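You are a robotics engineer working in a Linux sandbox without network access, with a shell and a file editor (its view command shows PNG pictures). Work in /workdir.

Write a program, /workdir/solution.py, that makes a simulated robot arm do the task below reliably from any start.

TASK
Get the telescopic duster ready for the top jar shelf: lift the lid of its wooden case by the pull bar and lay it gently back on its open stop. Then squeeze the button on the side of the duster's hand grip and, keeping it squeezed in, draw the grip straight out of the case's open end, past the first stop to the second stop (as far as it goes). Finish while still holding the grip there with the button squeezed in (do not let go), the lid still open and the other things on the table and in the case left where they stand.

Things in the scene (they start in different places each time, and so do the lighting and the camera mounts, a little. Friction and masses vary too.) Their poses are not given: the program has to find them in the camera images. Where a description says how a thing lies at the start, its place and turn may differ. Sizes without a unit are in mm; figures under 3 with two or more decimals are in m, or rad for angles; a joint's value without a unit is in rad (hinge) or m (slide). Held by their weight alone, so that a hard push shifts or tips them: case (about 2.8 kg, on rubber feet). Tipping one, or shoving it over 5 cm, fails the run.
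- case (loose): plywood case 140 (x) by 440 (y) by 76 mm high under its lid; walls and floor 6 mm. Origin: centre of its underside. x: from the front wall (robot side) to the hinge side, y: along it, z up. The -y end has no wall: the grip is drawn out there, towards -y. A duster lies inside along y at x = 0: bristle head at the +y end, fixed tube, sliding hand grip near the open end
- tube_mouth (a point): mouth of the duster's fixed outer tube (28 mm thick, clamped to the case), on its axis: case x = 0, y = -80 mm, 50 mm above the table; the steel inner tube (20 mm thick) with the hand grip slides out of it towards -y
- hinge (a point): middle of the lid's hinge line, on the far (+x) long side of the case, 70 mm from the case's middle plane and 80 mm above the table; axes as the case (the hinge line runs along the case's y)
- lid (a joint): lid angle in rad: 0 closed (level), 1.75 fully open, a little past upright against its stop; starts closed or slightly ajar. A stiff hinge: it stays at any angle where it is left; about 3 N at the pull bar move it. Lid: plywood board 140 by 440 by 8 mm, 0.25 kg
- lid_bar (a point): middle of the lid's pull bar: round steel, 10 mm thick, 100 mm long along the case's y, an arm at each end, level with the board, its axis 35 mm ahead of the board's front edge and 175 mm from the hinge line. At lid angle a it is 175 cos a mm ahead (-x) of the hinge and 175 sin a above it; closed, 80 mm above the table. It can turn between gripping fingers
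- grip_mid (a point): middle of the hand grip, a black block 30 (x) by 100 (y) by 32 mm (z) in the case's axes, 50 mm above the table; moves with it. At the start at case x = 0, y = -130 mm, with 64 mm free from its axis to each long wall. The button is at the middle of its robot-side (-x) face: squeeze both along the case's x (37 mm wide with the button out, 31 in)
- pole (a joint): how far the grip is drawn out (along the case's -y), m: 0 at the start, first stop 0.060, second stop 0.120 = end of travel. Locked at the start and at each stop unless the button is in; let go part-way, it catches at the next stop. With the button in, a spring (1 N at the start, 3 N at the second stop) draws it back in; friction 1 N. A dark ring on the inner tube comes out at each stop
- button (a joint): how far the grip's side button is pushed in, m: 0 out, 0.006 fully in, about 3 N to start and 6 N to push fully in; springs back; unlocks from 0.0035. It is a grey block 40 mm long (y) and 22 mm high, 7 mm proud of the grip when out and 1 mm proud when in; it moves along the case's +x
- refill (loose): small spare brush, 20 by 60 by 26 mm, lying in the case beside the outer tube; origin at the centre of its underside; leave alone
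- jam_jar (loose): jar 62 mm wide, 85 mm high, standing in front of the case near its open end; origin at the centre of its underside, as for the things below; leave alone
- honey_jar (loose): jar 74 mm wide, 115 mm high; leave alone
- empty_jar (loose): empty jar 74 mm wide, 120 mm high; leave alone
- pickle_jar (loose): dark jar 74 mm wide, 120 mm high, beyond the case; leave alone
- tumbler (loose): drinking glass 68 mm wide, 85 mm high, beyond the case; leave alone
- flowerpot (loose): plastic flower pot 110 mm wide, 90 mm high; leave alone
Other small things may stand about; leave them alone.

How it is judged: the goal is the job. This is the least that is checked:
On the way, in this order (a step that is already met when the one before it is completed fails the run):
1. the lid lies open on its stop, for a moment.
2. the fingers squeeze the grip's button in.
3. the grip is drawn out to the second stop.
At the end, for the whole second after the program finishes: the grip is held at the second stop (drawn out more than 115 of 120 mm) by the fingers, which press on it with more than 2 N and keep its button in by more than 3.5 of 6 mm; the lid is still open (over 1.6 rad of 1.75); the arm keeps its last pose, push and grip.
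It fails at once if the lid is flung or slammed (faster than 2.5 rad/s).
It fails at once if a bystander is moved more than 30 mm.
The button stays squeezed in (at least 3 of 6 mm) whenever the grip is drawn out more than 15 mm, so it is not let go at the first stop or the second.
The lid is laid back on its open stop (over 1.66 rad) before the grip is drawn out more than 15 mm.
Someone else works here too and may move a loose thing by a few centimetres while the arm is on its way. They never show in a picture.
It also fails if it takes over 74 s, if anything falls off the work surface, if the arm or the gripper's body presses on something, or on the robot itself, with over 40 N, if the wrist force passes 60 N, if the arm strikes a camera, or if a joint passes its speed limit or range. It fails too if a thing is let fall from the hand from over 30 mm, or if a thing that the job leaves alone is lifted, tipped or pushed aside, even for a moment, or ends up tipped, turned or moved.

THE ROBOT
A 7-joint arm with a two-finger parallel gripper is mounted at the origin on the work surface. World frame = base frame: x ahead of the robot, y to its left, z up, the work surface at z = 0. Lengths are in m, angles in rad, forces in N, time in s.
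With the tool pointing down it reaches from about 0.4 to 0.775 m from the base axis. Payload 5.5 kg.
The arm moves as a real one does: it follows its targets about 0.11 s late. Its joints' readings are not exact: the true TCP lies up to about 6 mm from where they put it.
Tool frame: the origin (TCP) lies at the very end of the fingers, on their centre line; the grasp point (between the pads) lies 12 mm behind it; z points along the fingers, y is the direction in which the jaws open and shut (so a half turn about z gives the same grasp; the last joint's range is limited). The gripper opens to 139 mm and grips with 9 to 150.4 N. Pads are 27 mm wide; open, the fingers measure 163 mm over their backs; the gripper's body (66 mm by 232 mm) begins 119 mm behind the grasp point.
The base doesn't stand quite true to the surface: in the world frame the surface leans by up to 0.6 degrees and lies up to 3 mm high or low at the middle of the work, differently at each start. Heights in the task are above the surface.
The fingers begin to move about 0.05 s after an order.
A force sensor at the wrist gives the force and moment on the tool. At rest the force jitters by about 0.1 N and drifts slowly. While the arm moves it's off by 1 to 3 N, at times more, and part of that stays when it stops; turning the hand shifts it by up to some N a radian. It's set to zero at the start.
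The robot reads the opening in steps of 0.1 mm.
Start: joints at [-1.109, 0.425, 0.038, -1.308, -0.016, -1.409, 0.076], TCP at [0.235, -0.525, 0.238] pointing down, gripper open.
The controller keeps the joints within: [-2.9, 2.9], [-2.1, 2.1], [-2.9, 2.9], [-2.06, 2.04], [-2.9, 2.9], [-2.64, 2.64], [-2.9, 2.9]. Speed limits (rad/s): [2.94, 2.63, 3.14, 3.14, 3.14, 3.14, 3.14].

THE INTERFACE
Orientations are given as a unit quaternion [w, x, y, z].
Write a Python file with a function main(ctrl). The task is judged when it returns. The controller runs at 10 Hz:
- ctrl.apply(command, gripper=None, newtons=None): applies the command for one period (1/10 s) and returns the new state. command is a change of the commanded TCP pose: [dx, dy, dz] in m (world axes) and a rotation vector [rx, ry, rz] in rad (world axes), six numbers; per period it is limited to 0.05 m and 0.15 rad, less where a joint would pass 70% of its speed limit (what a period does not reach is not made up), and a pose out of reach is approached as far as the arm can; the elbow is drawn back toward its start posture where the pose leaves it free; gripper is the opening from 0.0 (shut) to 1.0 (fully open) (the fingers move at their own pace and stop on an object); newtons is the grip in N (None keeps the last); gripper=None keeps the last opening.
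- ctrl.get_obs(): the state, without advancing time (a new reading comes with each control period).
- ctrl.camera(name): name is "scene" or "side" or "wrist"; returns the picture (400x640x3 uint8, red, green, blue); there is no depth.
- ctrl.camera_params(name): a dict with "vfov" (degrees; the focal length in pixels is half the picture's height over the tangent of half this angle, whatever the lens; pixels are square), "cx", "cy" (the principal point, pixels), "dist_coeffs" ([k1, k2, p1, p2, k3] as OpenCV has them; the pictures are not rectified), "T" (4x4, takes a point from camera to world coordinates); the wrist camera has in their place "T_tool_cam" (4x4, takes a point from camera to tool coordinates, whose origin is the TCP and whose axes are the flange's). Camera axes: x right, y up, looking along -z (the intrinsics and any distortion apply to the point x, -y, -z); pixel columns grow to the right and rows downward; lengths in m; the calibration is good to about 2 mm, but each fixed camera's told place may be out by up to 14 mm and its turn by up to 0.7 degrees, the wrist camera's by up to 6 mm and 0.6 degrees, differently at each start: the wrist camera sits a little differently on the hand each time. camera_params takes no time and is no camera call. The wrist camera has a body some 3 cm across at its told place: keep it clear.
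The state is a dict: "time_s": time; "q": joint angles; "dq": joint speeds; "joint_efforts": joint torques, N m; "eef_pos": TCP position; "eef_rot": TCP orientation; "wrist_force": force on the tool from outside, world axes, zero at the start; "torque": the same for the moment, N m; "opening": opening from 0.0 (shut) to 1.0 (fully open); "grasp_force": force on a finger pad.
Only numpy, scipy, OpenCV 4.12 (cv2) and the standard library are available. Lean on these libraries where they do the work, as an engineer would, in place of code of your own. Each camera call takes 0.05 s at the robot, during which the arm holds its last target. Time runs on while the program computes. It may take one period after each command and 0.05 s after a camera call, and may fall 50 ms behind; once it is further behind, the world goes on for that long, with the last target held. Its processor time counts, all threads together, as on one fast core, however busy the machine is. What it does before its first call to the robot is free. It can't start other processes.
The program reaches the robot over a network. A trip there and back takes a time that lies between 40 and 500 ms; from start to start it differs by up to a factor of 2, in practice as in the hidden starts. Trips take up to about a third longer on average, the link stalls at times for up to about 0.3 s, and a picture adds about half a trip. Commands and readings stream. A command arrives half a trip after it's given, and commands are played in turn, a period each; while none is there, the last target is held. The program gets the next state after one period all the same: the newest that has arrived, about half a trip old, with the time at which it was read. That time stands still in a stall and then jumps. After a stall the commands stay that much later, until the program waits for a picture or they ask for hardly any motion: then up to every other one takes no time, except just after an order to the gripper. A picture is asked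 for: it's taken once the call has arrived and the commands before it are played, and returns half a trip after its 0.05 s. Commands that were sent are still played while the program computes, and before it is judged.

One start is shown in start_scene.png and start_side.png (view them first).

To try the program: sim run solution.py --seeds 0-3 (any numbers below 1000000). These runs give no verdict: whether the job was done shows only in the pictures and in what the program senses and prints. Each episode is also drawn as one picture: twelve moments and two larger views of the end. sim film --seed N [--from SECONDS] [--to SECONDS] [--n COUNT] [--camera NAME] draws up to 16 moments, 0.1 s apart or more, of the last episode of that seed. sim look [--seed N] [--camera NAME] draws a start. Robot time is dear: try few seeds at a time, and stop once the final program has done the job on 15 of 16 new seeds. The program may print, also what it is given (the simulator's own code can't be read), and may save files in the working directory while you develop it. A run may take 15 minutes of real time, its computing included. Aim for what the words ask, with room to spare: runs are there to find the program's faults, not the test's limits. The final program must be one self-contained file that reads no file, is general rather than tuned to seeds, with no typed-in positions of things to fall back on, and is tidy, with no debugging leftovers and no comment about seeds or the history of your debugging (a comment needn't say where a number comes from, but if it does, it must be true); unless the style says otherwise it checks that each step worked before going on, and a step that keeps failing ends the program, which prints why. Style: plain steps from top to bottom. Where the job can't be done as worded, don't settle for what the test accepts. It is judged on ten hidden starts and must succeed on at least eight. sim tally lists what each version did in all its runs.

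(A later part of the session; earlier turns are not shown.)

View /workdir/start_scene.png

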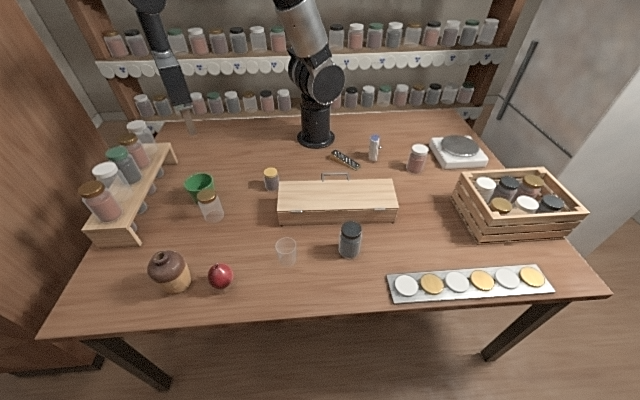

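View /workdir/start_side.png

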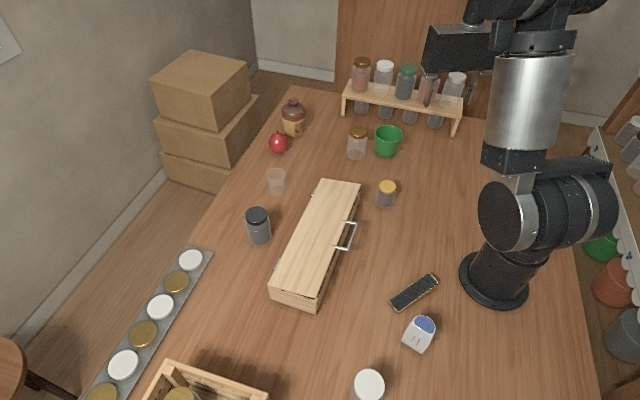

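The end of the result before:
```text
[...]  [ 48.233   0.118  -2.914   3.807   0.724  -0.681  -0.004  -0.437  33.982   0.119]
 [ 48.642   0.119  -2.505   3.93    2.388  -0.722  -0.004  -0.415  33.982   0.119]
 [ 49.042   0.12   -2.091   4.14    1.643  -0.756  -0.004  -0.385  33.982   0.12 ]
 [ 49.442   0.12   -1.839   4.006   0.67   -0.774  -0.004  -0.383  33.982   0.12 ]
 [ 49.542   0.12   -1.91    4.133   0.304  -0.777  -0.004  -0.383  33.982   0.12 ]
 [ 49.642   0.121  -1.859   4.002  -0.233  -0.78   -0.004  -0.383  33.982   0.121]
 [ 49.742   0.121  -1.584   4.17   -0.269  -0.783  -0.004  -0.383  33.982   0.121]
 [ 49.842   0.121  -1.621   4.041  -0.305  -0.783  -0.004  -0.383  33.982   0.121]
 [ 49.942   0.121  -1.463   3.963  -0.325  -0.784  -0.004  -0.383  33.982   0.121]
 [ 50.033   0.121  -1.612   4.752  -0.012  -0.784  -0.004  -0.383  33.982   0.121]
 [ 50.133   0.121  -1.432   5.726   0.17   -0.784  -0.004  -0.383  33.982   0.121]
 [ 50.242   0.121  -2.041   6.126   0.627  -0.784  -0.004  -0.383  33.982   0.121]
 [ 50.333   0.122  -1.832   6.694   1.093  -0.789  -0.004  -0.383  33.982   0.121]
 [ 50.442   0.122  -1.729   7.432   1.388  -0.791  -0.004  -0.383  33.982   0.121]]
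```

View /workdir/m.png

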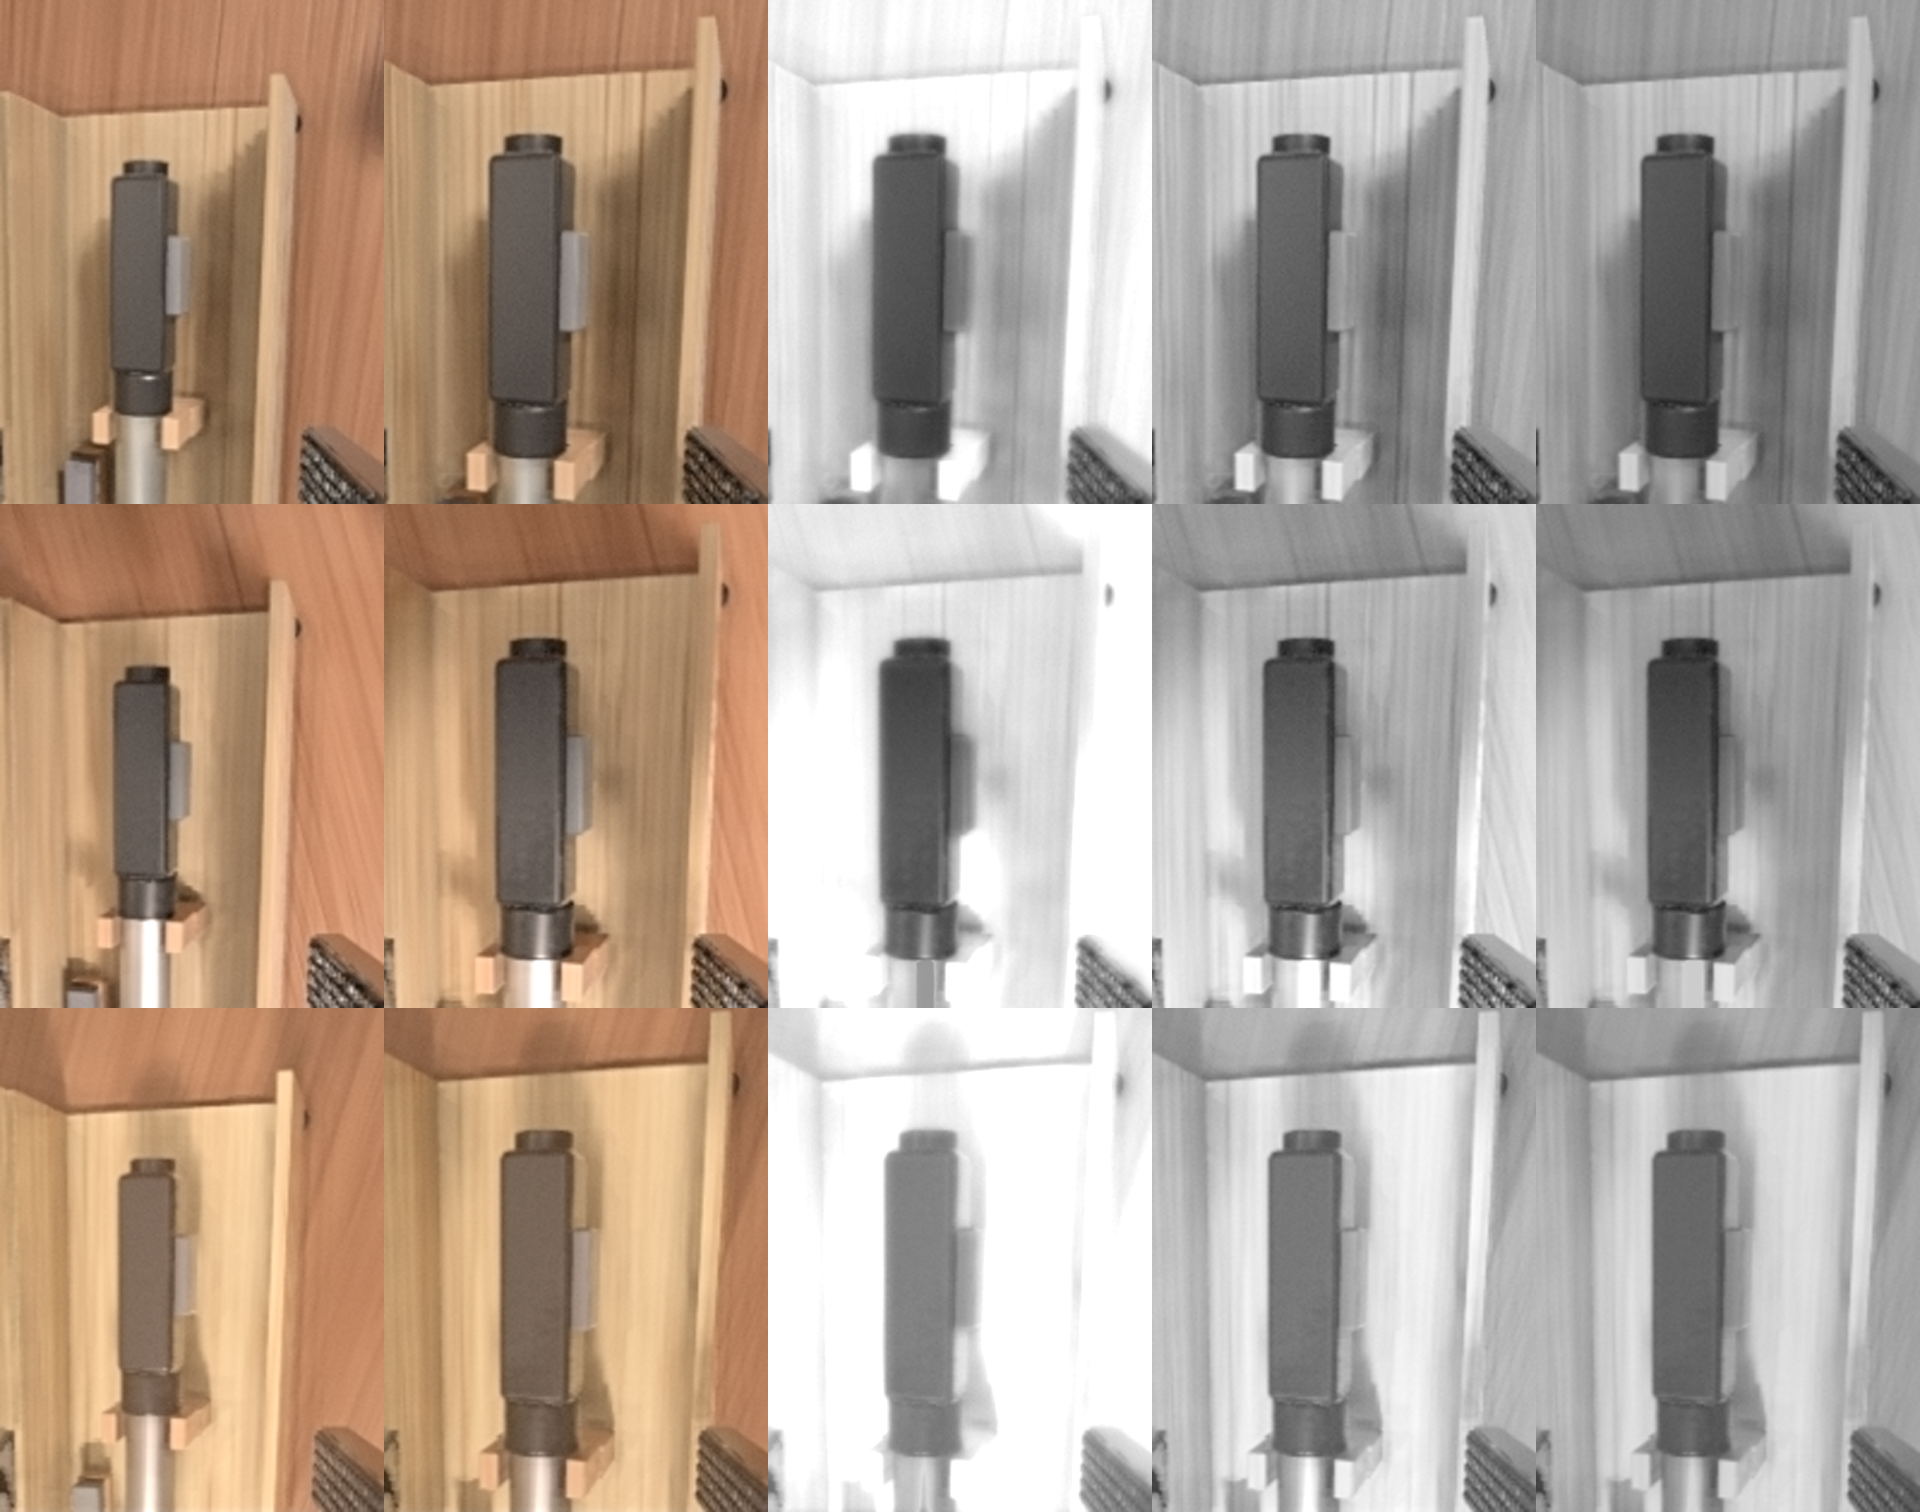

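```bash
cd /workdir; python3 - <<'E'
s=open('part1.py').read()
a=s.index("def grip_outline");b=s.index("def finger_outline")
s=s[:a]+'''def grip_outline():
    """The grip's hinge side and end cap, and the end of the case's floor, about the grip's middle.

    The button side is left out: it mirrors the wood, so its edge shifts with the light.
    """
    x, y, z = GRIP_HALF_SIZE
    cap_y, cap_z = -y - 0.010, 0.011
    _, floor_y, floor_z = (0, -LID_LENGTH / 2, FLOOR) - GRIP
    return Outline(np.array([[(x, y - 0.004, z), (x, 0, z)],
                             [(x, 0, z), (x, 0.004 - y, z)],
                             [(0.005, cap_y, cap_z), (-0.008, cap_y, cap_z)],
                             [(-0.045, floor_y, floor_z), (0.055, floor_y, floor_z)]]),
                   [WOOD_NOT_BLACK] * 3 + [PALE_WOOD])


'''+s[b:]
s=s.replace("LID_WIDTH, LID_LENGTH, LID_THICKNESS =","FLOOR = 0.006\nLID_WIDTH, LID_LENGTH, LID_THICKNESS =").replace("from scipy.ndimage import map_coordinates\n","")
open('part1.py','w').write(s)
s=open('part3.py').read()
a=s.index("    def tint(");b=s.index("def find_grip(")
s=s[:a]+'''    def woodiness(xs, z):
        spots = [(x, y, z) for x in xs for y in np.linspace(-0.043, 0.043, 9)]
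        return np.mean(view.colours(view.project(transform(grip, spots))) @ WOOD_NOT_BLACK)

    top = woodiness((-0.009, 0.009), GRIP_HALF_SIZE[2])
    floor = woodiness((-0.035, 0.045), FLOOR - GRIP[2])
    print('grip', difference(np.linalg.inv(case @ pose(GRIP)) @ grip, np.eye(4)), support, top / floor)  #DBG
    return grip if support.min() > 0.6 and top < 0.75 * floor else None


'''+s[b:]
s=s.replace("None unless all its edges and its colour are right","None unless every edge shows and its top is dark")
s=s.replace("            robot.halt(outward)\n","").replace("GIVE = 1e-5  ","GIVE = 1.5e-5").replace("squeeze(15)","squeeze(12)").replace("np.negative(GREYNESS)","WARMTH")
open('part3.py','w').write(s)
s=open('t3.py').read().replace("len(S)!=10","len(S)<7").replace("range(12)","range(24)").replace(";print('wood',((r-b)/(r+20)).min())","")
open('t3.py','w').write(s)
E
python3 t3.py
```

```text
data/r_06260.pkl [1. 1. 1. 1. 1. 1.] 0.88 0.91 [1.     0.8    1.     0.9333]
grip [-0.0008  0.0009  0.     -0.     -0.     -0.0092] [1.     1.     1.     0.0667] 0.40602684545178624
grip [-0.0009  0.0009  0.     -0.     -0.     -0.0074] [1. 1. 1. 0.] 0.362657380643926
Traceback (most recent call last):
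  File "/workdir/t3.py", line 13, in <module>
    G=[see_grip(V(i),C) for i in(5,6)];lid_lies_back(V(5),G[0]@pose(-GRIP))
                                                          ~~~~^~~~~~~~~~~~
ValueError: matmul: Input operand 0 does not have enough dimensions (has 0, gufunc core with signature (n?,k),(k,m?)->(n?,m?) requires 1)
```

```bash
cd /workdir; sed -i 's/-y - 0.010, 0.011/-y - 0.008, 0.011/' part1.py; python3 t3.py
```

```text
data/r_06260.pkl [1. 1. 1. 1. 1. 1.] 0.88 0.91 [1.     0.8    1.     0.9333]
grip [-0.0008 -0.0008  0.     -0.      0.     -0.0058] [1. 1. 1. 1.] 0.4064803549627903
grip [-0.0009 -0.001   0.     -0.      0.     -0.0048] [1. 1. 1. 1.] 0.3644053967435457
lid 1.774059498188239 [1.]
moved: grip err [0.0, 0.0, 0.0, 0.0, 0.0, 0.1, 0.0, 0.0, 0.0, 0.0, 0.0, 0.0, 0.0, 0.0, 0.0, 0.0, 0.0, 0.0, 0.0, 0.1, 0.0, 0.1, 0.0, 0.0] bar false accepts 0
data/r_10885.pkl [1. 1. 1. 1. 1. 1.] 0.92 0.93 [1.     0.9    1.     0.9333]
grip [-0.0008  0.      0.     -0.      0.     -0.0029] [1. 1. 1. 1.] 0.3770512945156345
grip [-0.0008 -0.0005  0.     -0.      0.     -0.0034] [1.  1.  0.9 1. ] 0.3512195924548231
lid 1.7577238753011288 [1.]
moved: grip err [0.0, 0.0, 0.0, 0.0, 0.0, 0.0, 0.0, 0.1, 0.0, 0.1, 0.1, 0.0, 0.1, 0.0, 0.0, 0.0, 0.1, 0.0, 0.0, 0.1, 0.0, 0.0, 0.0, 0.0] bar false accepts 1
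data/r_12389.pkl [1. 1. 1. 1. 1. 1.] 0.87 0.87 [1.     0.8    1.     0.9333]
grip [-0.0015 -0.0003 -0.      0.     -0.     -0.0022] [1. 1. 1. 1.] 0.32624649836986896
grip [-0.0016 -0.0006  0.     -0.     -0.     -0.0018] [1. 1. 1. 1.] 0.3121286009556669
lid 1.754515758554305 [1.]
moved: grip err [0.1, 0.0, 0.0, 0.0, 0.0, 0.1, 0.0, 0.0, 0.0, 0.0, 0.0, 0.0, 0.0, 0.0, 0.0, 0.0, 0.0, 0.0, 0.0, 0.0, 0.1, 0.0, 0.0, 0.0] bar false accepts 0
data/r_17095.pkl [1. 1. 1. 1. 1. 1.] 0.62 0.94 [1.     0.8    1.     0.9333]
grip [-0.0017  0.      0.     -0.      0.     -0.0082] [1.     1.     0.9333 1.    ] 0.4627658183210921
grip [-0.0018 -0.0002  0.     -0.     -0.     -0.0006] [1.     1.     0.9333 1.    ] 0.4583853756310605
lid 1.7653696791078763 [1.]
moved: grip err [0.0, 0.0, 0.0, 0.0, 0.0, 0.0, 0.0, 0.0, 0.0, 0.0, 0.0, 0.0, 0.0, 0.0, 0.0, 0.0, 0.0, 0.0, 0.0, 0.0, 0.0, 0.0, 0.0, 0.0] bar false accepts 0
data/r_62353.pkl [1. 1. 1. 1. 1. 1.] 0.62 0.86 [1.     0.7667 1.     0.9333]
grip [-0.0038 -0.0005  0.     -0.     -0.     -0.0042] [1. 1. 1. 1.] 0.4340020564907149
grip [-0.0036 -0.0008  0.     -0.     -0.     -0.0026] [1.     1.     1.     0.9667] 0.4029029533626695
lid 1.7569859123978149 [1.]
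moved: grip err [0.0, 0.0, 0.0, 0.0, 0.0, 0.0, 0.0, 0.0, 0.0, 0.0, 0.0, 0.1, 0.0, 0.0, 0.1, 0.0, 0.0, 0.1, 0.0, 0.0, 0.0, 0.0, 0.1, 0.0] bar false accepts 0
data/r_70851.pkl [1. 1. 1. 1. 1. 1.] 0.88 0.94 [1.     0.8667 1.     0.9333]
grip [-0.0023 -0.0008  0.     -0.     -0.     -0.0001] [1. 1. 1. 1.] 0.3591515283490949
grip [-0.0018 -0.0008  0.     -0.     -0.     -0.0009] [1.     1.     0.9667 1.    ] 0.345342598272985
lid 1.748726462863834 [1.]
moved: grip err [0.0, 0.0, 0.0, 0.0, 0.1, 0.0, 0.0, 0.0, 0.0, 0.0, 0.0, 0.0, 0.0, 0.0, 0.0, 0.0, 0.0, 0.0, 0.0, 0.0, 0.0, 0.0, 0.0, 0.0] bar false accepts 0
data/r_91444.pkl [1. 1. 1. 1. 1. 1.] 0.88 0.96 [1.     1.     1.     0.9333]
grip [-0.0012  0.0019  0.     -0.     -0.      0.0043] [1.     1.     1.     0.9667] 0.31231388618601996
grip [-0.0005  0.0013  0.     -0.     -0.      0.0047] [1. 1. 1. 1.] 0.3063681022603021
lid 1.7533766959785702 [0.9]
moved: grip err [0.0, 0.0, 0.0, 0.0, 0.0, 0.0, 0.0, 0.0, 0.0, 0.0, 0.0, 0.0, 0.0, 0.0, 0.0, 0.0, 0.0, 0.0, 0.0, 0.0, 0.0, 0.0, 0.0, 0.0] bar false accepts 0
data/r_92124.pkl [1. 1. 1. 1. 1. 1.] 0.77 0.93 [1.     0.8    1.     0.9333]
grip [-0.0032 -0.0009  0.     -0.     -0.     -0.0017] [1.     1.     1.     0.9667] 0.4872483128823365
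grip [-0.0028 -0.0005  0.     -0.     -0.     -0.0023] [1.     1.     1.     0.5667] 0.4457660704382888
lid 1.7743152390028079 [1.]
moved: grip err [0.1, 0.0, 0.0, 0.0, 0.0, 0.1, 0.0, 0.0, 0.1, 0.1, 0.0, 0.0, 0.1, 0.1, 0.0, 0.0, 0.0, 0.1, 0.1, 0.1, 0.0, 0.0, 0.1, 0.0] bar false accepts 0
```

```bash
cd /workdir; python3 - <<'E'
s=open('part3.py').read()
s=s.replace("    return grip if support.min() > 0.6 and top < 0.75 * floor else None","    return grip if support.min() > 0.35 and support.mean() > 0.75 and top < 0.75 * floor else None")
s=s.replace('''            break
    print('stop',''','''            robot.halt(case[:3, 0])
            print(f"Felt the lid's stop at {angle:.3f} rad.")
            break
    else:
        print("Did not feel the lid's stop; the camera has to confirm it.")
        robot.move(pose(give) @ hand_on_bar(case, LID_STOP), 0.01)
    print('stop',''').replace("    robot.halt(case[:3, 0])\n    robot.let_go","    robot.let_go")
s=s.replace('''        if support[0] > 0.4 and abs(case_and_angle(lid)[1] - LID_STOP) < 0.06:
''','''        angle = case_and_angle(lid)[1]
        if support[0] > 0.4 and abs(angle - LID_STOP) < 0.06:
            print(f"The camera shows the lid at {angle:.3f} rad.")
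''')
s=s.replace('''        print(f"Holding the grip at the second stop, {drawn * 1000:.1f} mm out, with the button in.")''','''        print(f"Holding the grip at the second stop, {drawn * 1000:.1f} mm out, with the button in "
              f"(fingers {robot.gap() * 1000:.1f} mm apart, {robot.state['grasp_force']:.0f} N).")''')
open('part3.py','w').write(s)
E
cat part1.py part2.py part3.py | grep -v '#DBG' > solution.py; sim run solution.py --seeds 8,9,100-103
```

```text
seed 8: ran (52.73 s, 0.08 s of it while the program computed)
  peaks (forces smoothed over 0.04 s; joint_speed as a share of its limit): {'wrist_N': 18.72, 'joint_speed': 0.41}
  printed:
    Felt the lid's stop at 1.758 rad.
    The camera shows the lid at 1.765 rad.
    Holding the grip at the second stop, 122.2 mm out, with the button in (fingers 34.6 mm apart, 25 N).
seed 9: ran (51.18 s, 0.19 s of it while the program computed)
  peaks (forces smoothed over 0.04 s; joint_speed as a share of its limit): {'wrist_N': 16.72, 'joint_speed': 0.4}
  printed:
    Felt the lid's stop at 1.765 rad.
    The camera shows the lid at 1.781 rad.
    Holding the grip at the second stop, 120.2 mm out, with the button in (fingers 34.7 mm apart, 25 N).
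seed 100: ran (51.42 s, 0.14 s of it while the program computed)
  peaks (forces smoothed over 0.04 s; joint_speed as a share of its limit): {'wrist_N': 15.09, 'joint_speed': 0.4}
  printed:
    Felt the lid's stop at 1.763 rad.
    The camera shows the lid at 1.771 rad.
    Holding the grip at the second stop, 120.7 mm out, with the button in (fingers 34.7 mm apart, 25 N).
seed 101: ran (48.51 s, 0.13 s of it while the program computed)
  peaks (forces smoothed over 0.04 s; joint_speed as a share of its limit): {'wrist_N': 10.21, 'joint_speed': 0.38}
  printed:
    Felt the lid's stop at 1.734 rad.
    The camera shows the lid at 1.732 rad.
    Holding the grip at the second stop, 120.7 mm out, with the button in (fingers 32.8 mm apart, 25 N).
seed 102: ran (47.48 s, 0.08 s of it while the program computed)
  peaks (forces smoothed over 0.04 s; joint_speed as a share of its limit): {'wrist_N': 15.85, 'joint_speed': 0.4}
  printed:
    Felt the lid's stop at 1.763 rad.
    The camera shows the lid at 1.762 rad.
    Holding the grip at the second stop, 121.6 mm out, with the button in (fingers 34.5 mm apart, 25 N).
seed 103: ran (52.1 s, 0.07 s of it while the program computed)
  peaks (forces smoothed over 0.04 s; joint_speed as a share of its limit): {'wrist_N': 23.66, 'joint_speed': 0.41}
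  printed:
    Felt the lid's stop at 1.763 rad.
    The camera shows the lid at 1.758 rad.
    Holding the grip at the second stop, 121.2 mm out, with the button in (fingers 34.4 mm apart, 25 N).
seed 8 drawn, picture: /workdir/pics/film_19_8.png
seed 9 drawn, picture: /workdir/pics/film_19_9.png
seed 100 drawn, picture: /workdir/pics/film_19_100.png
seed 101 drawn, picture: /workdir/pics/film_19_101.png
seed 102 drawn, picture: /workdir/pics/film_19_102.png
seed 103 drawn, picture: /workdir/pics/film_19_103.png
6 run
```

View /workdir/pics/film_19_101.png

View /workdir/pics/film_19_9.png

```bash
cd /workdir; cat solution.py
```

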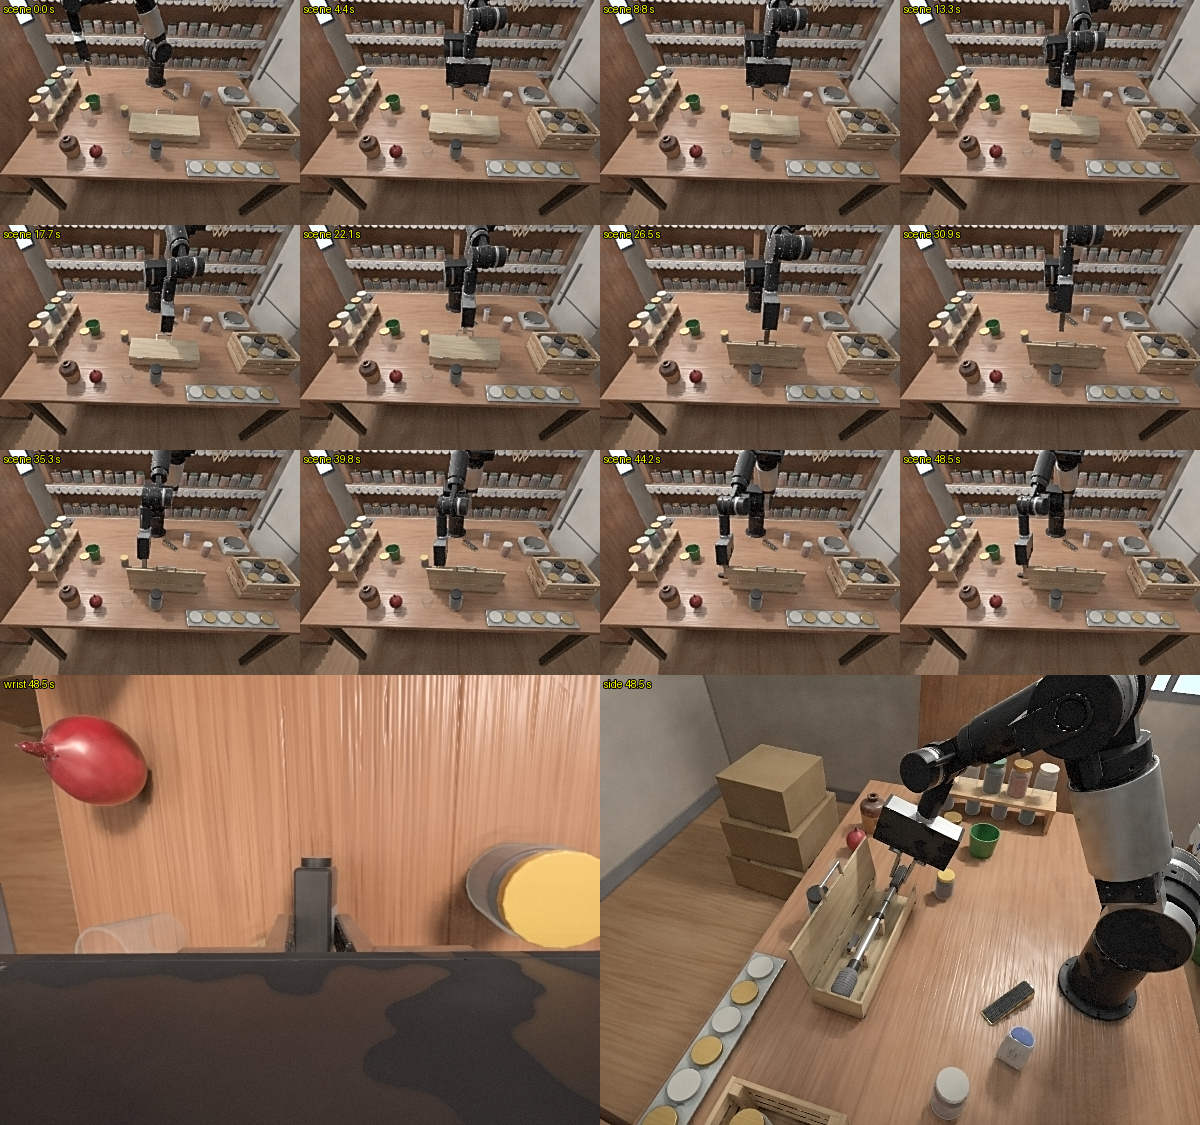

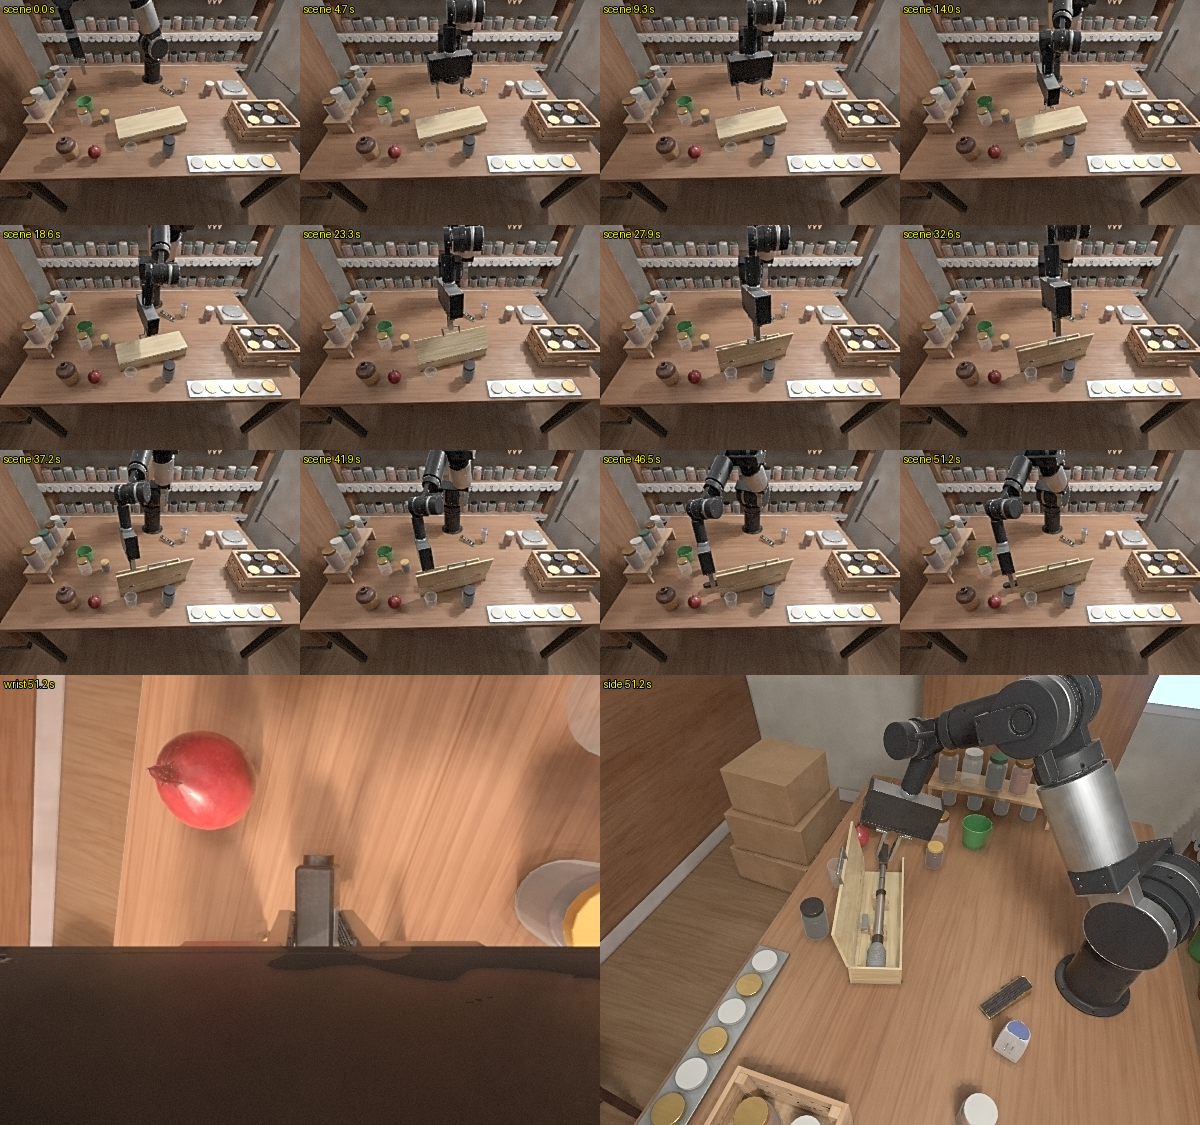

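```text
"""Open the duster's case by its pull bar, then draw the grip out to the second stop.

Poses are 4x4 matrices in the world frame unless named otherwise; units are m, rad, N and s.
The lid's frame has its origin at the hinge and the case's axes when the lid is closed.
"""
from collections import namedtuple

import cv2
import numpy as np
from scipy.optimize import least_squares
from scipy.spatial.transform import Rotation

cv2.setNumThreads(1)

# The robot
PERIOD = 0.1
FULL_GAP = 0.139
FINGER_THICKNESS = 0.012
FINGER_HALF_WIDTH = 0.014

# The case and the duster
HINGE = np.array([0.070, 0.0, 0.080])           # in the case's frame
GRIP = np.array([0.0, -0.130, 0.050])           # in the case's frame
GRIP_HALF_SIZE = (0.015, 0.050, 0.016)
FLOOR = 0.006
LID_WIDTH, LID_LENGTH, LID_THICKNESS = 0.140, 0.440, 0.008
BAR_RADIUS = 0.175                              # from the hinge line
LID_STOP = 1.75
TRAVEL = 0.120


class StepFailed(Exception):
    """A step did not work; the message says why."""


# ---------------------------------------------------------------- geometry

def pose(xyz=(0, 0, 0), turn=(0, 0, 0)):
    T = np.eye(4)
    T[:3, :3] = Rotation.from_rotvec(turn).as_matrix()
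    T[:3, 3] = xyz
    return T


def transform(T, points):
    return np.asarray(points, float) @ T[:3, :3].T + T[:3, 3]


def difference(goal, start):
    """Shift and rotation vector, in world axes, that take one pose to another."""
    turn = Rotation.from_matrix(goal[:3, :3] @ start[:3, :3].T).as_rotvec()
    return np.r_[goal[:3, 3] - start[:3, 3], turn]


def case_and_angle(lid):
    """The case's pose and the lid's angle, from the lid's pose."""
    yaw, _, angle = Rotation.from_matrix(lid[:3, :3]).as_euler("ZXY")
    return pose(lid[:3, 3], (0, 0, yaw)) @ pose(-HINGE), angle


# ---------------------------------------------------------------- vision

# Straight edges (start, end) and an RGB mix, for all or for each, that is higher on their left.
Outline = namedtuple("Outline", "edges mix")
BRIGHTNESS = (0.3, 0.6, 0.1)
PALE_WOOD = (-1.0, 2.0, -0.2)
WARMTH = (1.0, 0.0, -1.0)
GREYNESS = (-1.0, 0.0, 1.0)
WOOD_NOT_BLACK = (1.2, 0.0, -0.9)
FIXED = 1e-6    # spread for a part of a pose that a fit must leave alone


def lid_outline():
    """The top face of the lid, in the lid's frame: open end, hinge side, far end, front."""
    x, y, z = -LID_WIDTH, LID_LENGTH / 2, LID_THICKNESS / 2
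    corners = [(x, -y, z), (0, -y, z), (0, y, z), (x, y, z)]
    return Outline(np.stack([corners, np.roll(corners, -1, axis=0)], axis=1), PALE_WOOD)


def raised_lid_outline(mix):
    """The raised lid's upper edge as seen from above the grip, in the lid's frame."""
    x, z = -LID_WIDTH, LID_THICKNESS / 2
    return Outline(np.array([[(x, -0.20, z), (x, -0.09, z)]]), mix)


def bar_outline():
    """The part of the pull bar and its arm that shows ahead of the fingers, in the lid's frame."""
    x, y = -BAR_RADIUS, -0.050
    core = 0.004    # the rod's rim mirrors the table; only this much either side looks grey
    return Outline(np.array([[(x + core, -0.043, 0), (x + core, -0.012, 0)],
                             [(x - core, -0.012, 0), (x - core, -0.048, 0)],
                             [(x + 0.005, y - core, 0), (x + 0.033, y - core, 0)],
                             [(x + 0.033, y + core, 0), (x + 0.008, y + core, 0)]]), GREYNESS)


def grip_outline():
    """The grip's hinge side and end cap, and the end of the case's floor, about the grip's middle.

    The button side is left out: it mirrors the wood, so its edge shifts with the light.
    """
    x, y, z = GRIP_HALF_SIZE
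    cap_y, cap_z = -y - 0.008, 0.011
    _, floor_y, floor_z = (0, -LID_LENGTH / 2, FLOOR) - GRIP
    return Outline(np.array([[(x, y - 0.004, z), (x, 0, z)],
                             [(x, 0, z), (x, 0.004 - y, z)],
                             [(0.005, cap_y, cap_z), (-0.008, cap_y, cap_z)],
                             [(-0.045, floor_y, floor_z), (0.055, floor_y, floor_z)]]),
                   [WOOD_NOT_BLACK] * 3 + [PALE_WOOD])


def finger_outline(gap):
    """Pad, tip and back of both fingers as the wrist camera sees them, in the tool frame."""
    x, pad, back = FINGER_HALF_WIDTH, gap / 2, gap / 2 + FINGER_THICKNESS
    right = np.array([[(0, pad, 0), (x - 0.002, pad, 0)],
                      [(x, pad + 0.004, 0), (x, back, 0)],
                      [(x, back, 0), (x, back, -0.04)]])
    return Outline(np.concatenate([right, right[:, ::-1] * (1, -1, 1)]), BRIGHTNESS)


class View:
    """One picture with the camera's lens and pose."""

    def __init__(self, picture, params, camera_pose):
        self.rgb = cv2.GaussianBlur(picture.astype(np.float32), (0, 0), 0.7)
        self.pose = camera_pose
        focal = picture.shape[0] / 2 / np.tan(np.radians(params["vfov"]) / 2)
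        self.lens = np.array([[focal, 0, params["cx"]], [0, focal, params["cy"]], [0, 0, 1]])
        self.distortion = np.asarray(params["dist_coeffs"], float)

    def project(self, points):
        local = transform(np.linalg.inv(self.pose), points) * (1, -1, -1)
        pixels, _ = cv2.projectPoints(local.reshape(-1, 3), np.zeros(3), np.zeros(3),
                                      self.lens, self.distortion)
        return pixels.reshape(*local.shape[:-1], 2)

    def colours(self, pixels):
        """RGB at the pixels; NaN outside the picture."""
        table = pixels.reshape(len(pixels), -1, 2).astype(np.float32)
        rgb = cv2.remap(self.rgb, table, None, cv2.INTER_LINEAR, borderValue=(np.nan,) * 3)
        return rgb.reshape(*pixels.shape[:-1], 3)

    def contrast(self, pixels, normals, mix):
        """Rise of the colour mix across the pixels along the normals; zero outside the picture."""
        rise = self.colours(pixels + normals) - self.colours(pixels - normals)
        return np.nan_to_num(rise @ np.float32(mix).reshape(-1, 3, 1))[..., 0]


def search_lid(views, centre, reach, cell):
    """Rough pose of the lid: the best pale rectangle of its size within reach of centre."""
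    height = HINGE[2] + LID_THICKNESS
    half = int((reach + LID_LENGTH / 2 + 0.03) / cell)
    size = (2 * half + 1,) * 2
    ticks = np.linspace(-1, 1, 65) * (half + 0.5) * cell
    x, y = np.meshgrid(*[(ticks[1:] + ticks[:-1]) / 2] * 2)
    plane = np.dstack([x + centre[0], y + centre[1], np.full_like(x, height)])
    plans = []
    for view in views:
        paleness = np.log(view.rgb + 20) @ np.float32([-1.5, 3.0, -0.5])
        pixels = cv2.resize(view.project(plane).astype(np.float32), size)
        plan = cv2.remap(paleness, pixels, None, cv2.INTER_LINEAR, borderMode=cv2.BORDER_REPLICATE)
        plans.append(cv2.GaussianBlur(plan, (0, 0), 1))

    wide, long = round(LID_WIDTH / 2 / cell), round(LID_LENGTH / 2 / cell)
    in_reach = np.hypot(*(np.indices(size) - half)) * cell < reach
    best_score, best = 0, None
    for yaw in np.radians(np.arange(-40, 41, 2)):
        square_up = cv2.getRotationMatrix2D((half, half), np.degrees(yaw), 1)
        score = 0
        for plan in plans:
            slope_y, slope_x = np.gradient(cv2.warpAffine(plan, square_up, size))
            along = cv2.blur(np.clip(slope_x / 0.08, -1, 1), (1, 2 * long + 1))
            across = cv2.blur(np.clip(slope_y / 0.08, -1, 1), (2 * wide + 1, 1))
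            sides = (np.roll(along, wide, 1), np.roll(-along, -wide, 1),
                     np.roll(across, long, 0), np.roll(-across, -long, 0))
            sides = [cv2.dilate(side, np.ones((3, 3))) for side in sides]
            clutter = cv2.blur(np.minimum(np.abs(slope_y) / 0.08, 1), (wide | 1, (3 * long // 2) | 1))
            score += ((np.mean(sides, axis=0) + np.min(sides, axis=0)) / 2 - clutter) / len(plans)
        _, top, _, spot = cv2.minMaxLoc(cv2.blur(score, (3, 3)) * in_reach)
        if top > best_score:
            x, y = (np.array(spot) - half) * cell
            best_score = top
            best = pose((*centre[:2], 0), (0, 0, yaw)) @ pose(HINGE + (x, y, 0))
    return best, best_score


def sample_outline(view, outline, place):
    """Points along each edge, their pixels, and the directions toward the brighter side."""
    points = np.linspace(outline.edges[:, 0], outline.edges[:, 1], 32, axis=1)[:, 1:-1]
    pixels = view.project(transform(place, points))
    run = np.gradient(pixels, axis=1)
    run /= np.linalg.norm(run, axis=-1, keepdims=True)
    return points, pixels, run[..., ::-1] * (1, -1)


def slide_outline(view, outline, guess, reach, step):
    """Shift a pose along its own x and y to where the outline meets the most contrast."""
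    _, pixels, normals = sample_outline(view, outline, guess)
    per_step = [sample_outline(view, outline, guess @ pose(axis * step))[1] - pixels
                for axis in np.eye(3)[:2]]
    count = round(reach / step)
    shifts = np.indices((2 * count + 1,) * 2).reshape(2, -1).T - count
    contrast = view.contrast(pixels + np.tensordot(shifts, per_step, 1), 1.5 * normals, outline.mix)
    score = np.sqrt(np.tanh(contrast / 60).mean(axis=2).clip(0)).sum(axis=1)
    return guess @ pose((*shifts[score.argmax()] * step, 0))


def fit_outline(view, outline, guess, spread, ranges=(12, 6, 3)):
    """Refine a pose so that the outline lies on the picture's edges.

    spread says how far the guess may be out (shift and turn, in its own axes); ranges how many
    pixels to search in each round. Returns the pose and the share of each edge that was found.
    """
    change = np.zeros(6)
    for search in ranges:
        points, pixels, normals = sample_outline(view, outline, guess @ pose(*change.reshape(2, 3)))
        offsets = np.arange(-search, search + 0.1, 0.2)
        contrast = view.contrast(pixels + offsets[:, None, None, None] * normals, normals, outline.mix)
        found = pixels + offsets[contrast.argmax(axis=0)][..., None] * normals
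        clear = contrast.max(axis=0) > 8

        def misses(change):
            seen = view.project(transform(guess @ pose(*change.reshape(2, 3)), points))
            return ((seen - found) * normals).sum(axis=-1)

        def cost(change):
            miss = misses(change)[clear]
            return np.r_[np.sign(miss) * np.sqrt(np.log1p(miss ** 2)), change / spread]

        change = least_squares(cost, change, x_scale=spread, max_nfev=20).x
    support = (clear & (np.abs(misses(change)) < 1.2)).mean(axis=1)
    return guess @ pose(*change.reshape(2, 3)), support


# ---------------------------------------------------------------- the robot

JAWS_ALONG = pose(turn=(np.pi, 0, 0))                       # hand down, jaws along the case
JAWS_ACROSS = pose(turn=(0, 0, -np.pi / 2)) @ JAWS_ALONG    # camera toward the case's open end


class Robot:
    """The controller, with a record of the commanded tool pose."""

    def __init__(self, ctrl):
        self.ctrl = ctrl
        self.state = ctrl.get_obs()
        self.target = self.tool()
        self.camera_mount = np.array(ctrl.camera_params("wrist")["T_tool_cam"])

    def tool(self):
        turn = Rotation.from_quat(self.state["eef_rot"], scalar_first=True).as_rotvec()
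        return pose(self.state["eef_pos"], turn)

    def gap(self):
        return self.state["opening"] * FULL_GAP

    def force(self):
        return np.array(self.state["wrist_force"])

    def step(self, goal):
        self.state = self.ctrl.apply(difference(goal, self.target))
        self.target = goal

    def halt(self, direction):
        """Take back the travel that was commanded while the latest reading was on its way."""
        lead = difference(self.target, self.tool())[:3] @ direction
        self.step(pose(-lead * direction) @ self.target)

    def set_gap(self, gap, newtons=None):
        self.state = self.ctrl.apply(np.zeros(6), gripper=gap / FULL_GAP, newtons=newtons)

    def hold(self, periods):
        """Keep still; returns the mean wrist force meanwhile."""
        forces = []
        for _ in range(periods):
            self.step(self.target)
            forces.append(self.force())
        return np.mean(forces, axis=0)

    def wait_for(self, condition, seconds=2.0):
        for _ in range(round(seconds / PERIOD)):
            self.step(self.target)
            if condition():
                return True
        return False

    def glide(self, goal, speed):
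        """Send a smooth straight move at the given mean speed."""
        start, way = self.target, difference(goal, self.target)
        seconds = max(np.linalg.norm(way[:3]) / speed, np.linalg.norm(way[3:]) / 0.9, 0.5)
        for share in eased(seconds):
            between = pose(turn=way[3:] * share) @ start
            between[:3, 3] = start[:3, 3] + way[:3] * share
            self.step(between)

    def move(self, goal, speed):
        """Glide to a pose and come to rest there, making up what the controller cut short."""
        def arrived():
            miss = difference(goal, self.tool())
            return (np.linalg.norm(miss[:3]) < 0.0012 and np.linalg.norm(miss[3:]) < 0.006
                    and np.abs(self.state["dq"]).max() < 0.02)

        for _ in range(3):
            self.glide(goal, speed)
            if self.wait_for(arrived):
                return
            self.hold(5)
            self.target = self.tool()
        raise StepFailed(f"the arm cannot reach {goal[:3, 3].round(3)}")

    def squeeze(self, newtons):
        """Shut the fingers; True once they press on something."""
        self.set_gap(0, newtons)
        pressing = self.wait_for(lambda: self.state["grasp_force"] > 0.7 * newtons)
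        self.hold(3)
        return pressing

    def let_go(self, gap, back):
        """Open the fingers, then draw the hand straight back."""
        self.set_gap(gap)
        if not self.wait_for(lambda: self.gap() > gap - 0.003, 3.0):
            raise StepFailed("the fingers do not open")
        self.glide(self.target @ pose((0, 0, -back)), 0.08)

    def look(self, name):
        picture, params = self.ctrl.camera(name), self.ctrl.camera_params(name)
        self.state = self.ctrl.get_obs()
        return View(picture, params, self.tool() @ self.camera_mount if name == "wrist" else params["T"])


def eased(seconds):
    """Shares of a move, one per period, starting and ending gently."""
    t = np.linspace(0, 1, round(seconds / PERIOD) + 1)[1:]
    return t * t * (3 - 2 * t)


def beyond(force, slack):
    """The part of a force that stands out from the sensor's error."""
    return force - np.clip(force, -slack, slack)


# ---------------------------------------------------------------- the steps

TRIES = 3
GIVE = 1.5e-5           # m per N per period: how fast the hand yields to a sideways load
BAR_GAP = 0.027         # leaves equal room beside the bar and before the lid's board
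BAR_DEPTH = 0.014       # from the fingertips to the bar's axis
BAR_LEAN = (0.15, -0.25)    # of the hand, lid closed and open: keeps both ends of the arc in reach
GRIP_GAP = 0.060
GRIP_LEAN = -0.30       # toward the robot, so that the gripper's wide body clears the open lid
SQUEEZED = (0.030, 0.0365)  # the leaning fingers stand about 34 mm apart with the button in, 40 out


def find_case(robot):
    """Rough pose of the case from the fixed cameras, anywhere in the arm's reach ahead."""
    for _ in range(TRIES):
        lid, score = search_lid([robot.look("scene"), robot.look("side")], (0.58, 0), 0.42, 0.006)
        if score > 0.25:
            return case_and_angle(lid)[0]
    raise StepFailed("the fixed cameras do not show the case")


def survey_lid(robot, case):
    """Pose of the lid from a wrist picture of its whole top; also the camera's pose for it."""
    for _ in range(TRIES):
        robot.move(case @ pose((-0.085, 0, 0.22)) @ JAWS_ALONG, 0.28)
        view = robot.look("wrist")
        lid, score = search_lid([view], case[:3, 3], 0.10, 0.005)
        if score > 0.25:
            lid, support = fit_outline(view, lid_outline(), lid, [0.02, 0.02, 0.01, 0.02, 0.1, 0.05])
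            if support.min() > 0.5 and abs(lid[2, 3] - HINGE[2]) < 0.02:
                return lid, view.pose
        case = find_case(robot)
    raise StepFailed("the wrist camera does not show the lid clearly")


def calibrate_wrist_camera(robot, case):
    """Correct the camera's mount by where it shows the fingertips against the pale lid."""
    for x in (0.020, 0.0, 0.040):
        robot.move(case @ pose((x, 0, 0.19)) @ JAWS_ALONG, 0.15)
        view, outline = robot.look("wrist"), finger_outline(robot.gap())
        seen = slide_outline(view, outline, robot.tool(), 0.011, 0.001)
        seen, support = fit_outline(view, outline, seen, [0.004] * 3 + [0.003] * 3, (4, 2))
        if support.mean() > 0.85:
            robot.camera_mount = np.linalg.inv(seen) @ robot.tool() @ robot.camera_mount
            return
    raise StepFailed("the wrist camera does not show the fingertips clearly")


def hand_on_bar(case, angle, back=0.0):
    """Tool pose that holds the bar at a lid angle, or stands back from it."""
    bar = HINGE + BAR_RADIUS * np.array([-np.cos(angle), 0, np.sin(angle)])
    lean = np.interp(angle, (0, LID_STOP), BAR_LEAN)
    return case @ pose(bar, (0, lean, 0)) @ JAWS_ACROSS @ pose((0, 0, BAR_DEPTH - back))


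def confirm_lid(view, lid):
    """The lid's pose trimmed by a picture from just above the bar; None if it has been moved."""
    trimmed, edges = fit_outline(view, lid_outline(), lid,
                                 [0.02, FIXED, 0.002, FIXED, FIXED, 0.02], (6, 3))
    bar = slide_outline(view, bar_outline(), trimmed, 0.012, 0.001)
    _, rods = fit_outline(view, bar_outline(), bar, [0.002, 0.002] + [FIXED] * 4, (3,))
    in_place = (min(edges[1], edges[3]) > 0.2 and min(rods[:2].max(), rods[2:].max()) > 0.5
                and abs((np.linalg.inv(trimmed) @ bar)[0, 3]) < 0.0045)
    return trimmed if in_place else None


def hover_over_bar(robot, case):
    """Measure the lid and bring the fingers just above its bar; start over if the case moves."""
    for attempt in range(TRIES):
        lid, camera = survey_lid(robot, case)
        if attempt == 0:
            tool = robot.tool()
            calibrate_wrist_camera(robot, case_and_angle(lid)[0])
            lid = tool @ robot.camera_mount @ np.linalg.inv(camera) @ lid
        case, angle = case_and_angle(lid)
        robot.set_gap(BAR_GAP)
        robot.move(hand_on_bar(case, angle, back=0.04), 0.15)
        lid = confirm_lid(robot.look("wrist"), lid)
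        if lid is not None:
            return case_and_angle(lid)
        print("The case is not where it was; measuring it again.")
        robot.glide(pose((0, 0, 0.06)) @ robot.target, 0.12)
    raise StepFailed("the pull bar is not where the lid's outline puts it")


def grasp_bar(robot, case):
    """Take the pull bar between the fingers; returns the case, the lid angle and the free force."""
    for _ in range(TRIES):
        case, angle = hover_over_bar(robot, case)
        robot.move(hand_on_bar(case, angle), 0.04)
        free_force = robot.hold(3)
        if robot.squeeze(12) and 0.006 < robot.gap() < 0.014:
            return case, angle, free_force
        print("The fingers missed the bar; trying again.")
        robot.let_go(BAR_GAP, back=0.08)
    raise StepFailed("the fingers do not get hold of the pull bar")


def open_lid(robot, case, start_angle, free_force):
    """Swing the bar about the hinge, yielding along the lid, then feel for the open stop."""
    give = np.zeros(3)

    def swing_to(angle):
        """One period along the arc; returns the force that resists it."""
        outward = case[:3, :3] @ (-np.cos(angle), 0, np.sin(angle))
        onward = case[:3, :3] @ (np.sin(angle), 0, np.cos(angle))
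        give[:] += outward * GIVE * beyond((robot.force() - free_force) @ outward, 1.5)
        robot.step(pose(give) @ hand_on_bar(case, angle))
        load = robot.force() - free_force
        if robot.gap() < 0.005:
            raise StepFailed(f"the bar slipped out of the fingers at {angle:.2f} rad")
        if np.linalg.norm(load) > 35:
            raise StepFailed(f"the lid jams at {angle:.2f} rad")
        return -load @ onward

    near_stop = LID_STOP - 0.045
    resistance = [swing_to(start_angle + (near_stop - start_angle) * share) for share in eased(7.5)]
    friction = np.median(resistance[-12:-2])

    # Creep, because a few newtons against the stop are enough to rock the case.
    for angle in np.arange(near_stop, LID_STOP + 0.035, 0.0012):
        resistance.append(swing_to(angle))
        if min(resistance[-2:]) > friction + 1.8:
            robot.halt(case[:3, 0])
            print(f"Felt the lid's stop at {angle:.3f} rad.")
            break
    else:
        print("Did not feel the lid's stop; the camera has to confirm it.")
        robot.move(pose(give) @ hand_on_bar(case, LID_STOP), 0.01)
    robot.let_go(0.035, back=0.04)


def hand_on_grip(case, back=0.0, along=0.0):
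    """Tool pose with one fingertip on the middle of the button, or back from it, or along the case."""
    return (case @ pose(GRIP + (0.001, along, 0.001), (0, GRIP_LEAN, 0)) @ JAWS_ACROSS
            @ pose((0, 0, -back)))


def lid_lies_back(view, case):
    """Whether the lid's upper edge shows at the stop, against the table or the room beyond it."""
    for mix in (PALE_WOOD, WARMTH, BRIGHTNESS):
        lid, support = fit_outline(view, raised_lid_outline(mix), case @ pose(HINGE, (0, LID_STOP, 0)),
                                   [FIXED] * 4 + [0.1, FIXED])
        angle = case_and_angle(lid)[1]
        if support[0] > 0.4 and abs(angle - LID_STOP) < 0.06:
            print(f"The camera shows the lid at {angle:.3f} rad.")
            return True
    return False


def see_grip(view, case):
    """The grip's pose in a wrist picture; None unless every edge shows and its top is dark."""
    grip = slide_outline(view, grip_outline(), case @ pose(GRIP), 0.05, 0.002)
    grip, support = fit_outline(view, grip_outline(), grip,
                                [0.01, 0.01, FIXED, FIXED, FIXED, 0.05], (6, 3))

    def woodiness(xs, z):
        spots = [(x, y, z) for x in xs for y in np.linspace(-0.043, 0.043, 9)]
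        return np.mean(view.colours(view.project(transform(grip, spots))) @ WOOD_NOT_BLACK)

    top = woodiness((-0.009, 0.009), GRIP_HALF_SIZE[2])
    floor = woodiness((-0.035, 0.045), FLOOR - GRIP[2])
    return grip if support.min() > 0.35 and support.mean() > 0.75 and top < 0.75 * floor else None


def find_grip(robot, case):
    """The case's pose by its grip, from high up and then close; checks that the lid lies back."""
    robot.glide(hand_on_grip(case, back=0.23, along=0.06), 0.15)
    robot.set_gap(0.10)
    grip_seen = lid_seen = False
    for back in (0.15, 0.07, 0.09, 0.07):
        robot.move(hand_on_grip(case, back, along=0.06), 0.10)
        view = robot.look("wrist")
        grip = see_grip(view, case)
        if grip is None:
            continue
        grip_seen = back < 0.1 and np.linalg.norm(grip[:3, 3] - transform(case, GRIP)) < 0.008
        case = grip @ pose(-GRIP)
        lid_seen = lid_seen or lid_lies_back(view, case)
        if grip_seen and lid_seen:
            return case
    raise StepFailed("the lid does not show at its open stop" if grip_seen
                     else "the wrist camera does not show the grip clearly")


def squeeze_grip(robot, case):
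    """Close the fingers on the grip and its button; returns the case and the free force."""
    for _ in range(TRIES):
        case = find_grip(robot, case)
        robot.set_gap(GRIP_GAP)
        robot.glide(hand_on_grip(case, back=0.045), 0.07)
        robot.move(hand_on_grip(case), 0.035)
        free_force = robot.hold(3)
        if robot.squeeze(25) and SQUEEZED[0] < robot.gap() < SQUEEZED[1]:
            return case, free_force
        print(f"The fingers stopped {robot.gap() * 1000:.1f} mm apart; trying again.")
        robot.let_go(GRIP_GAP, back=0.06)
    raise StepFailed("the grip's button does not go in")


def draw_grip(robot, case, free_force):
    """Draw the grip along the case, yielding sideways, until it meets the end of its travel."""
    start, outward = robot.target, -case[:3, 1]
    give = np.zeros(3)

    def draw_to(distance):
        """One period along the pole; returns the force that resists it."""
        load = robot.force() - free_force
        give[:] += GIVE * beyond(load - outward * (load @ outward), 1.5)
        robot.step(pose(give + outward * distance) @ start)
        load = robot.force() - free_force
        if not SQUEEZED[0] < robot.gap() < SQUEEZED[1]:
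            raise StepFailed(f"the fingers lost the button {distance * 1000:.0f} mm out")
        if np.linalg.norm(load) > 30 and distance < TRAVEL - 0.005:
            raise StepFailed(f"the pole jams {distance * 1000:.0f} mm out")
        return -load @ outward

    near_end = TRAVEL - 0.003
    resistance = [draw_to(near_end * share) for share in np.r_[np.zeros(8), eased(5)]]
    spring = np.median(resistance[-10:])
    for distance in np.arange(near_end, TRAVEL + 0.008, 0.00015):
        resistance.append(draw_to(distance))
        if min(resistance[-2:]) > spring + 2.5:
            robot.hold(8)
            return (robot.tool() - start)[:3, 3] @ outward
    raise StepFailed("the second stop was not felt at the end of the pole's travel")


def main(ctrl):
    robot = Robot(ctrl)
    try:
        case = find_case(robot)
        robot.glide(pose((0.05, 0.05, 0.04)) @ robot.target, 0.15)     # up, clear of the jars
        case, angle, free_force = grasp_bar(robot, case)
        open_lid(robot, case, angle, free_force)
        case, free_force = squeeze_grip(robot, case)
        drawn = draw_grip(robot, case, free_force)
        print(f"Holding the grip at the second stop, {drawn * 1000:.1f} mm out, with the button in "
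              f"(fingers {robot.gap() * 1000:.1f} mm apart, {robot.state['grasp_force']:.0f} N).")
    except StepFailed as reason:
        print(f"Stopped: {reason}.")
```

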